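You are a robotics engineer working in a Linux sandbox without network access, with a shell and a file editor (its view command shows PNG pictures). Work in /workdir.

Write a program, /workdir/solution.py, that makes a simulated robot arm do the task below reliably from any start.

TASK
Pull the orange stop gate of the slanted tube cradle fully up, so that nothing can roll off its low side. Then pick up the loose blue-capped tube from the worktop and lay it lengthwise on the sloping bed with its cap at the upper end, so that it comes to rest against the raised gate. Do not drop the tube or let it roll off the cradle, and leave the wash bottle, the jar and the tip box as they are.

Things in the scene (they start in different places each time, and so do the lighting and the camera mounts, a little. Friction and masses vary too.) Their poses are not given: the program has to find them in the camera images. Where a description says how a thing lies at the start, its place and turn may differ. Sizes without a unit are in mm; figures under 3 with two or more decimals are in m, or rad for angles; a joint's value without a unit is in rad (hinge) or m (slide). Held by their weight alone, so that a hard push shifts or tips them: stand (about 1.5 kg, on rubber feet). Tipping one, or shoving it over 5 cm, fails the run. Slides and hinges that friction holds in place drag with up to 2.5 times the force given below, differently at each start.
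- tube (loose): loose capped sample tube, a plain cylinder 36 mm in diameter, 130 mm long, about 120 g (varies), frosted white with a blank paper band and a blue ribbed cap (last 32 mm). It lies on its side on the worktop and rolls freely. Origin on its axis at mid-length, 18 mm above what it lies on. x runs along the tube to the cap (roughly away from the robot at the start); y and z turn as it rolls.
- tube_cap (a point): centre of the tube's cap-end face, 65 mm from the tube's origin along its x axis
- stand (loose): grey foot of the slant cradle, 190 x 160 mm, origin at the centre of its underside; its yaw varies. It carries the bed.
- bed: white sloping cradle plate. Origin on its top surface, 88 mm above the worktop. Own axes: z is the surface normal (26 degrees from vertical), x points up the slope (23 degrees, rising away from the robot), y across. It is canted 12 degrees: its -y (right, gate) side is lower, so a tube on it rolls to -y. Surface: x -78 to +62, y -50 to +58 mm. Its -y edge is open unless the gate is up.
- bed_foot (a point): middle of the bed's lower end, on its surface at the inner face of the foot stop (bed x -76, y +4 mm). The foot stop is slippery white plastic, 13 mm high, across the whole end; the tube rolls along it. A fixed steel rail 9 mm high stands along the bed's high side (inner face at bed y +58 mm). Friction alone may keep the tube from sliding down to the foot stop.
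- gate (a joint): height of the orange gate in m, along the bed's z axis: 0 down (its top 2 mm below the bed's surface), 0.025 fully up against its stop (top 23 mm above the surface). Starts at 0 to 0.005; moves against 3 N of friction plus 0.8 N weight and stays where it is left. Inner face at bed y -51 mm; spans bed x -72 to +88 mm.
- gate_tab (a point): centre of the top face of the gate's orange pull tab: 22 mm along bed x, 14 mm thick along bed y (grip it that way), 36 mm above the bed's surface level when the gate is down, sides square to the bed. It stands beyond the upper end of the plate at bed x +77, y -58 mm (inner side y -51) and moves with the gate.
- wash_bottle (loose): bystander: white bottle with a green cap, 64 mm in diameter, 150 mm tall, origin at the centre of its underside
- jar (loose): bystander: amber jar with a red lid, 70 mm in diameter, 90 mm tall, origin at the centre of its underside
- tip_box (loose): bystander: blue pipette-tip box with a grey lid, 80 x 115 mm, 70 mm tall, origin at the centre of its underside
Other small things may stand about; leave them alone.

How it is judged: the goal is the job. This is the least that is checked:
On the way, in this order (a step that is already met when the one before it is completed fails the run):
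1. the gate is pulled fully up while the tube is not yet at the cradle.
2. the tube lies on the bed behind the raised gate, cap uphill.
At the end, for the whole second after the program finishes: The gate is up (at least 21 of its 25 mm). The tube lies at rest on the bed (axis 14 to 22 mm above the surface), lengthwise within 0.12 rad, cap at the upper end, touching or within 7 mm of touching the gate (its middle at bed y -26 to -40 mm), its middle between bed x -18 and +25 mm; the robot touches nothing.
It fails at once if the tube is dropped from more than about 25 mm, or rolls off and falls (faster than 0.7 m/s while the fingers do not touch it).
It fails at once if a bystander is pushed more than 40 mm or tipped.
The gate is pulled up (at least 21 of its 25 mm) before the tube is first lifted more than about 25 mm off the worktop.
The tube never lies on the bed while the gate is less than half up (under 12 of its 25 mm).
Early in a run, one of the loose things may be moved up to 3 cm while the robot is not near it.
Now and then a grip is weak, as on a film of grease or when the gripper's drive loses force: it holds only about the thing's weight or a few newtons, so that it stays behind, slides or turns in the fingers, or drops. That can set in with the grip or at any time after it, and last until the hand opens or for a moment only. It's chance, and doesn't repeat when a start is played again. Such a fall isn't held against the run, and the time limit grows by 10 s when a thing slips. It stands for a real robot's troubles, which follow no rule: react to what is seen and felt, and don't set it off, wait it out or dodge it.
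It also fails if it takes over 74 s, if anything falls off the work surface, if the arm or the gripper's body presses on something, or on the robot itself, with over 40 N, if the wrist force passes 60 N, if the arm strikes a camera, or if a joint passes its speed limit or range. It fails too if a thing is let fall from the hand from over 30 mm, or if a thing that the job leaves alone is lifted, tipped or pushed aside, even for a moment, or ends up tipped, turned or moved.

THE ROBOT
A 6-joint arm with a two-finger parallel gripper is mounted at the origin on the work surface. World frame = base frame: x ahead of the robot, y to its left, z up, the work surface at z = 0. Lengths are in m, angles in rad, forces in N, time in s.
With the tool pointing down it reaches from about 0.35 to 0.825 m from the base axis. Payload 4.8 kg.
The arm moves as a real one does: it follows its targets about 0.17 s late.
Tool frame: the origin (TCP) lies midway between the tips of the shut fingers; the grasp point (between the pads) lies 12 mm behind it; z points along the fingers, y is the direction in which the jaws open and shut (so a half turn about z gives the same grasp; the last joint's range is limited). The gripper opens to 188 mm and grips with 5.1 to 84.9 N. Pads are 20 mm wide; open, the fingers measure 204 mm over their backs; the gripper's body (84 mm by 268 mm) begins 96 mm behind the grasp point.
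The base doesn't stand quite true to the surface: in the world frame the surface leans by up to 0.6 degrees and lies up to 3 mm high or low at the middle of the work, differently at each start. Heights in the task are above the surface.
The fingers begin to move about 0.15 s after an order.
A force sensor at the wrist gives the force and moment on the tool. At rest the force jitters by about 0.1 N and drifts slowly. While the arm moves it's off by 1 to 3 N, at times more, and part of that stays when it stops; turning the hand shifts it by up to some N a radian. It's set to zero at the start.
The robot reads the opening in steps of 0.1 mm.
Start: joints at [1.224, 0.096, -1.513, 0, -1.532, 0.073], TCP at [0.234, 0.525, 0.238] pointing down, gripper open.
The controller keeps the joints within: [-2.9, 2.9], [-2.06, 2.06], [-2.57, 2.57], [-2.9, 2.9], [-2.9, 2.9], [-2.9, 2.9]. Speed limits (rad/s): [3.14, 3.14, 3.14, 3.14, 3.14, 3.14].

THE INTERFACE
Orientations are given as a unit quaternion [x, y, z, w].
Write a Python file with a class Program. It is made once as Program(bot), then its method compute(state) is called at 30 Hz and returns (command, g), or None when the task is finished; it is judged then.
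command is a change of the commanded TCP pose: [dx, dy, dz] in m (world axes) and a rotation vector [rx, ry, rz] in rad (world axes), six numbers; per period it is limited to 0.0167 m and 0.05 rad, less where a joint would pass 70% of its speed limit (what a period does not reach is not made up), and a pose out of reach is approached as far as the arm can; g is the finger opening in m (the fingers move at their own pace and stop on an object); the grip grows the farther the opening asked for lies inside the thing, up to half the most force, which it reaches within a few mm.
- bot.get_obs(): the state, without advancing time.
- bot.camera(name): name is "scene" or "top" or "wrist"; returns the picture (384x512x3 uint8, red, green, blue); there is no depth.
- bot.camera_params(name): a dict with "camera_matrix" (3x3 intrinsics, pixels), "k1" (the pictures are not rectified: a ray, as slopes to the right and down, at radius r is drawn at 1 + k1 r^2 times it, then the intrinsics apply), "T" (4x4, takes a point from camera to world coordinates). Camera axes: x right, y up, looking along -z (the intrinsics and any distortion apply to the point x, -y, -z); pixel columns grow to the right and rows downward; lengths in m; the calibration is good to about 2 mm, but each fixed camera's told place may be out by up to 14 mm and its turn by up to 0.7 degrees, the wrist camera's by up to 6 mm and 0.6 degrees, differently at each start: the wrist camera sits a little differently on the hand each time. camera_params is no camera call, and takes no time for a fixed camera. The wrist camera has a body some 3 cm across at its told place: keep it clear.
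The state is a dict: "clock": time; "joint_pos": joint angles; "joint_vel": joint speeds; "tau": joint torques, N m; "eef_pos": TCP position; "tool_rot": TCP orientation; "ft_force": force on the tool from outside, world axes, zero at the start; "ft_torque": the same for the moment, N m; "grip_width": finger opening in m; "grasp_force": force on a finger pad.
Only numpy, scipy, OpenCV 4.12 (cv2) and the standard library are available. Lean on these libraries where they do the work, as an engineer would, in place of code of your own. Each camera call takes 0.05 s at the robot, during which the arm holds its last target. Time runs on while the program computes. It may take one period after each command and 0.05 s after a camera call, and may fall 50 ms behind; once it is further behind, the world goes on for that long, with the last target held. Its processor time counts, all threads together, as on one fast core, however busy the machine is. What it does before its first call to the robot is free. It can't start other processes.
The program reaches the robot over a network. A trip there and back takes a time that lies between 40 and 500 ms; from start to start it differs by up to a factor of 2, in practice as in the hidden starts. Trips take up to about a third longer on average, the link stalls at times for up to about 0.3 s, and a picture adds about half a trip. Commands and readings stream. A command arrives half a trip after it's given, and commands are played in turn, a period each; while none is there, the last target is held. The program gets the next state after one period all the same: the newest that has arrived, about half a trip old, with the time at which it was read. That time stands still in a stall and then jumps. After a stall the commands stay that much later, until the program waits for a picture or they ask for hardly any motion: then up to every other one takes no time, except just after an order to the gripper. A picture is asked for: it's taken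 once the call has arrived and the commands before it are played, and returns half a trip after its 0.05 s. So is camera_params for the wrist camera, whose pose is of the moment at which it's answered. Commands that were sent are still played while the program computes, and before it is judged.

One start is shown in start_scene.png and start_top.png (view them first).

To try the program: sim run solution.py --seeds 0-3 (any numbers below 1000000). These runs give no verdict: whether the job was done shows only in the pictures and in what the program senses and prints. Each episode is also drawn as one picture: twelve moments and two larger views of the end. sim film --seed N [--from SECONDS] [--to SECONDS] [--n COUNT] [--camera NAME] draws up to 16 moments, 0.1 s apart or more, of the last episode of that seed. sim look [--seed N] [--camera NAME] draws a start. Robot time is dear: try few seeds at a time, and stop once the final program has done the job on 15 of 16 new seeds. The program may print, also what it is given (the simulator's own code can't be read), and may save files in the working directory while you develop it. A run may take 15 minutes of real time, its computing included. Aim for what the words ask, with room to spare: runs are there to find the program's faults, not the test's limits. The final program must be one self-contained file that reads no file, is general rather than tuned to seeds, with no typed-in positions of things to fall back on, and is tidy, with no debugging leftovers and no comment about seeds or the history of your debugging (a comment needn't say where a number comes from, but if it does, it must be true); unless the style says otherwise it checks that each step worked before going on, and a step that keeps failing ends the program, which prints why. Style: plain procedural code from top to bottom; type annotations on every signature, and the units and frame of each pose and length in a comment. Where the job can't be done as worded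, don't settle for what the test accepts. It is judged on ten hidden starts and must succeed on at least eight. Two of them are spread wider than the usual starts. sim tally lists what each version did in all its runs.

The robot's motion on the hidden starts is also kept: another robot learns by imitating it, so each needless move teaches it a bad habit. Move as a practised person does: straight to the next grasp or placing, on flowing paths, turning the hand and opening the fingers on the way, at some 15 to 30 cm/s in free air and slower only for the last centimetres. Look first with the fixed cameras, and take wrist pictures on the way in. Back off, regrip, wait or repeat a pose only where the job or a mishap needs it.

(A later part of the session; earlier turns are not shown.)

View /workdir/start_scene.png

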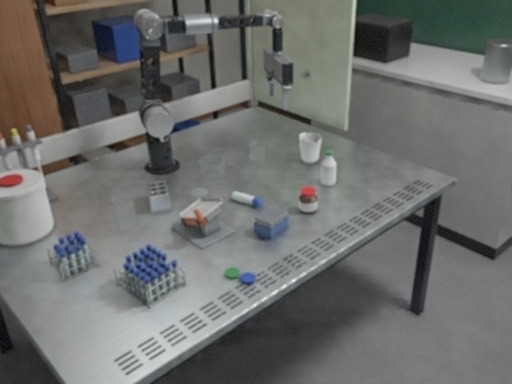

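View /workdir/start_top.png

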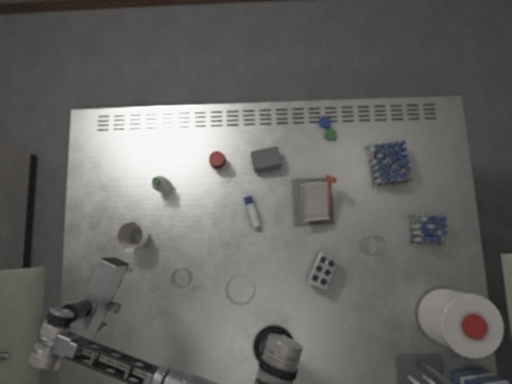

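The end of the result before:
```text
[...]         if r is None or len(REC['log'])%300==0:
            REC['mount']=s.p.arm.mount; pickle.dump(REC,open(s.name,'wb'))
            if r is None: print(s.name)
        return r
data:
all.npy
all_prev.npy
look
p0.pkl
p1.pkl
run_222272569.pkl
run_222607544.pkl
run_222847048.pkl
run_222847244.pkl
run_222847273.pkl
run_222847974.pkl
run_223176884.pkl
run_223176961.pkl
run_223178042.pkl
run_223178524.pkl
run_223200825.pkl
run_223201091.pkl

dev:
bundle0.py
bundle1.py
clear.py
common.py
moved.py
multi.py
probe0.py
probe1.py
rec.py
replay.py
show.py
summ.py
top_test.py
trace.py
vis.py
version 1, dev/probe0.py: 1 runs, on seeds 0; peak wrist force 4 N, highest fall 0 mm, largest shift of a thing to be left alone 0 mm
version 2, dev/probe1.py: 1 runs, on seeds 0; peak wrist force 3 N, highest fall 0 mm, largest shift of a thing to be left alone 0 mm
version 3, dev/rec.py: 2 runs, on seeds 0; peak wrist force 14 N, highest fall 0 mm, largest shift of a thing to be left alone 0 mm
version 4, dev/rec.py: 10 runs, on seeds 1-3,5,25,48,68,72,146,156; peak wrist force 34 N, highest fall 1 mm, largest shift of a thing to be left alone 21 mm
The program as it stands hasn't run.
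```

```bash
cd /workdir && cat -n solution.py | sed -n 895,1100p; cat dev/replay.py; cat dev/top_test.py
```

```text
   895	    if not holds(arm, 2 * TUBE_RADIUS):
   896	        return cradle, "The tube slipped out."
   897	    tool = tool_frame(arm.state)
   898	    held = find_held_tube(view, tool, depth)
   899	    if held is None:
   900	        yield from glide(arm, way[::-1])
   901	        arm.opening = 2 * TUBE_RADIUS - 0.001  # lightly, so that the worktop turns the tube flat
   902	        yield from glide(arm, [grasp], first_speed=0.02, last_speed=0.02,
   903	                         stop=push_exceeds(arm, tube[:3, 2], BUMP_FORCE))
   904	        yield from release(arm, wide)
   905	        return cradle, "The tube moved too far in the fingers and was put back."
   906	    cradle = track_cradle(behind(view, tube_solids(tool @ held, tool[:3, 3])), cradle)
   907	
   908	    bed = bed_frame(cradle)
   909	    laid = bed @ frame(LAY_AT) @ np.linalg.inv(held)
   910	    poses = [pose_of(frame(bed[:3, 2] * height) @ laid) for height in (0.034, 0.017, 0.0005)]  # m
   911	    yield from glide(arm, poses, last_speed=0.02, stop=push_exceeds(arm, bed[:3, 2], TOUCH_FORCE))
   912	    yield from release(arm, OPEN_BY_GATE)
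   913	    yield from glide(arm, [backed(arm.pose, 0.085)], first_speed=0.03)
   914	    return cradle, None
   915	
   916	
   917	def placed_well(arm: Arm, cradle: Array) -> Steps:
   918	    """Whether the wrist camera shows the tube lying against the gate as it should."""
   919	    view = yield from wrist_view(arm)
   920	    tube = tube_on_bed(view, cradle)
   921	    if tube is None:
   922	        return False
   923	    return lies_right(tube, track_cradle(behind(view, tube_solids(tube, tube[:3, 3])), cradle))
   924	
   925	
   926	def recover(arm: Arm, cradle: Array, last: Array) -> Steps:
   927	    """Cradle, tube and wrist view after a mishap with the tube, which was last seen at `last`."""
   928	    if np.linalg.norm(arm.pose[:2] - cradle[:2]) < 0.15:  # m; it may have struck the gate
   929	        cradle, view = yield from inspect_gate(arm, cradle)
   930	        if cradle[4] < GATE_UP:
   931	            cradle, view = yield from raise_gate(arm, cradle, last)
   932	    else:
   933	        below = frame(arm.pose[:3] * (1, 1, 0), (arm.pose[3], 0, 0))
   934	        view = yield from look_at(arm, over_tube(below), tube_marks(below))
   935	    tube, view = yield from search_tube(arm, view, cradle)
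   936	    return cradle, tube, view
   937	
   938	
   939	def job(arm: Arm) -> Steps:
   940	    """The whole task."""
   941	    cradle, rough_tube, bystanders = survey(arm.bot)
   942	    arm.mount = calibrate_mount(arm.bot.camera("wrist"), arm.lens, arm.mount,
   943	                                arm.state["grip_width"])
   944	    cradle = yield from approach_cradle(arm, cradle)
   945	    cradle, view = yield from raise_gate(arm, cradle, rough_tube)
   946	    tube = look_for_tube(view, cradle)
   947	    if tube is None:
   948	        view = yield from look_at(arm, over_tube(rough_tube), tube_marks(rough_tube))
   949	        tube, view = yield from search_tube(arm, view, cradle)
   950	    error = (tube[:3, 3] - rough_tube[:3, 3]) * (1, 1, 0)  # m, of the fixed camera near the tube
   951	    bystanders = [points + error for points in bystanders]
   952	    for _ in range(TRIES):
   953	        bystanders = find_bystanders(view, bystanders)
   954	        cradle, mishap = yield from transfer_tube(arm, tube, cradle, bystanders)
   955	        if mishap is None and (yield from placed_well(arm, cradle)):
   956	            break
   957	        print(mishap or "The tube does not seem to lie right.")
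   958	        cradle, tube, view = yield from recover(arm, cradle, tube)
   959	        if lies_right(tube, cradle):
   960	            break
   961	    else:
   962	        raise Failure("the tube could not be laid against the gate")
   963	    print("The tube lies against the raised gate.")
   964	
   965	
   966	class Program:
   967	    """Plays the job, one command per period."""
   968	
   969	    def __init__(self, bot: Any) -> None:
   970	        lens = bot.camera_params("wrist")
   971	        state = bot.get_obs()
   972	        tool = tool_frame(state)
   973	        pose = pose_of(tool)
   974	        if np.linalg.norm(pose[:3] - START_TCP) < 0.01:  # the resting arm sags below its target
   975	            pose = np.r_[START_TCP, pose[3], 0, 0]
   976	        self.arm = Arm(bot, state, pose, state["grip_width"], lens,
   977	                       np.linalg.inv(tool) @ np.array(lens["T"]))
   978	        self.steps = job(self.arm)
   979	
   980	    def compute(self, state: dict) -> Optional[Command]:
   981	        self.arm.state = state
   982	        try:
   983	            return next(self.steps, None)
   984	        except Failure as failure:
   985	            print(f"Stopped: {failure}.")
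   986	            return None
import sys,pickle,glob,time; sys.path.insert(0,'.'); sys.path.insert(0,'dev')
from show import *
import solution as S
np.set_printoptions(precision=1,suppress=True,linewidth=220,floatmode='fixed')
F=S.fit; sup=[]
def ff(*a):
    r=F(*a); sup.append(r[1]); return r
S.fit=ff
def run(f,*a):
    sup.clear(); t=time.process_time(); r=f(*a); return r,f"n{len(sup)} {np.round(max(sup,key=sum)*100).astype(int) if sup else ''} {time.process_time()-t:.2f}s"
rows=[]
for f in (sys.argv[1:] or sorted(glob.glob('data/run_*.pkl'))[1:]):
    R=pickle.load(open(f,'rb')); V=views(R); print(f); out=[]
    k=lambda n:[e for e in R['ev'] if e[0]==n]
    if not k('find_held_tube'): continue
    sp,i0=run(spot_cradle,V[0]); rt,i1=run(find_tube,V[0],frame(),.87,.5)
    c,i=run(locate_cradle,V[2],sp); Bi=np.linalg.inv(frame(c[:3]*(1,1,0),(c[3],0,0))); rel=lambda q:np.r_[apply(Bi,q[:3])*1000,np.degrees(q[3]-c[3]),q[4]*1000]
    print('  top',i0,i1,'| locate',rel(c),i)
    g,i=run(measure_gate,V[3],c); print('  gate  ',rel(g),i,end=''); t,i=run(look_for_tube,V[3],g); print('  tube',None if t is None else np.r_[(t-rt)[:2,3]*1000,t[2,3]*1000,np.degrees(over_tube(t)[3]-over_tube(rt)[3])],i)
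    out.append(draw(V[3],R['pics'][3][1],([] if t is None else tube_solids(t,V[3].camera[:3,3]))+cradle_solids(g)))
    e=k('find_held_tube')[-1]; v=V[e[1]]; T=e[2][0]; h,ih=run(find_held_tube,v,T,e[2][1])
    c2,i=run(track_cradle,behind(v,tube_solids(T@h,T[:3,3])),g); print('  track ',rel(c2),i,' held',np.r_[h[0,3]*1000,(h[2,3]+e[2][1])*1000,np.degrees(np.arcsin(h[2,0]))],ih)
    out.append(draw(v,R['pics'][e[1]][1],tube_solids(T@h,v.camera[:3,3])+cradle_solids(c2)))
    v=V[len(V)-1]; t,it=run(tube_on_bed,v,c2)
    if t is None: print('  NO FINAL',it); continue
    c3,i=run(track_cradle,behind(v,tube_solids(t,t[:3,3])),c2); l=np.linalg.inv(bed_frame(c3))@t
    print('  final ',rel(c3),i,' tube',np.r_[l[:3,3]*1000,np.degrees(np.arctan2(l[1,0],l[0,0]))],it)
    rows.append(cv2.hconcat([out[0][:600],out[1][150:750,270:720]]))
while len(rows)%2: rows.append(rows[0]*0)
rows=rows[-12:]
cv2.imwrite('/tmp/z.png',cv2.resize(cv2.vconcat([cv2.hconcat(rows[k:k+2]) for k in range(0,len(rows),2)]),None,fx=.6,fy=.6,interpolation=cv2.INTER_AREA))
import sys,pickle,time; sys.path.insert(0,'.')
from solution import *
np.set_printoptions(precision=3,suppress=True,linewidth=160)
o,d=pickle.load(open('data/p0.pkl','rb')); lens=d['top'][0]; P=np.load('data/all_prev.npy'); T=[]
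for i in range(160):
    im=cv2.imread(f'data/look/top_{i}.png'); t=time.process_time()
    v=make_view(im[...,::-1],lens,lens['T'],[]); c=spot_cradle(v); tb=find_tube(v,frame(),.87,.5); T.append(time.process_time()-t)
    if c is None or tb is None: print(i,'NONE',c,tb); continue
    e=np.r_[c[[0,1,3]],tb[:2,3],np.arctan2(tb[1,0],tb[0,0])]-P[i]
    if np.any(abs(e)>[.01,.01,.1,.012,.012,.2]): print(i,P[i],e)
print(np.median(T),max(T))
lens=d['scene'][0]
for i in range(20):
    v=make_view(cv2.imread(f'data/look/scene_{i}.png')[...,::-1],lens,lens['T'],[]); c=spot_cradle(v); tb=find_tube(v,frame(),.87,.5)
    print('scene',i,None if c is None else c[[0,1,3]]-P[i,:3],None if tb is None else np.r_[tb[:2,3],np.arctan2(tb[1,0],tb[0,0])]-P[i,3:])
```

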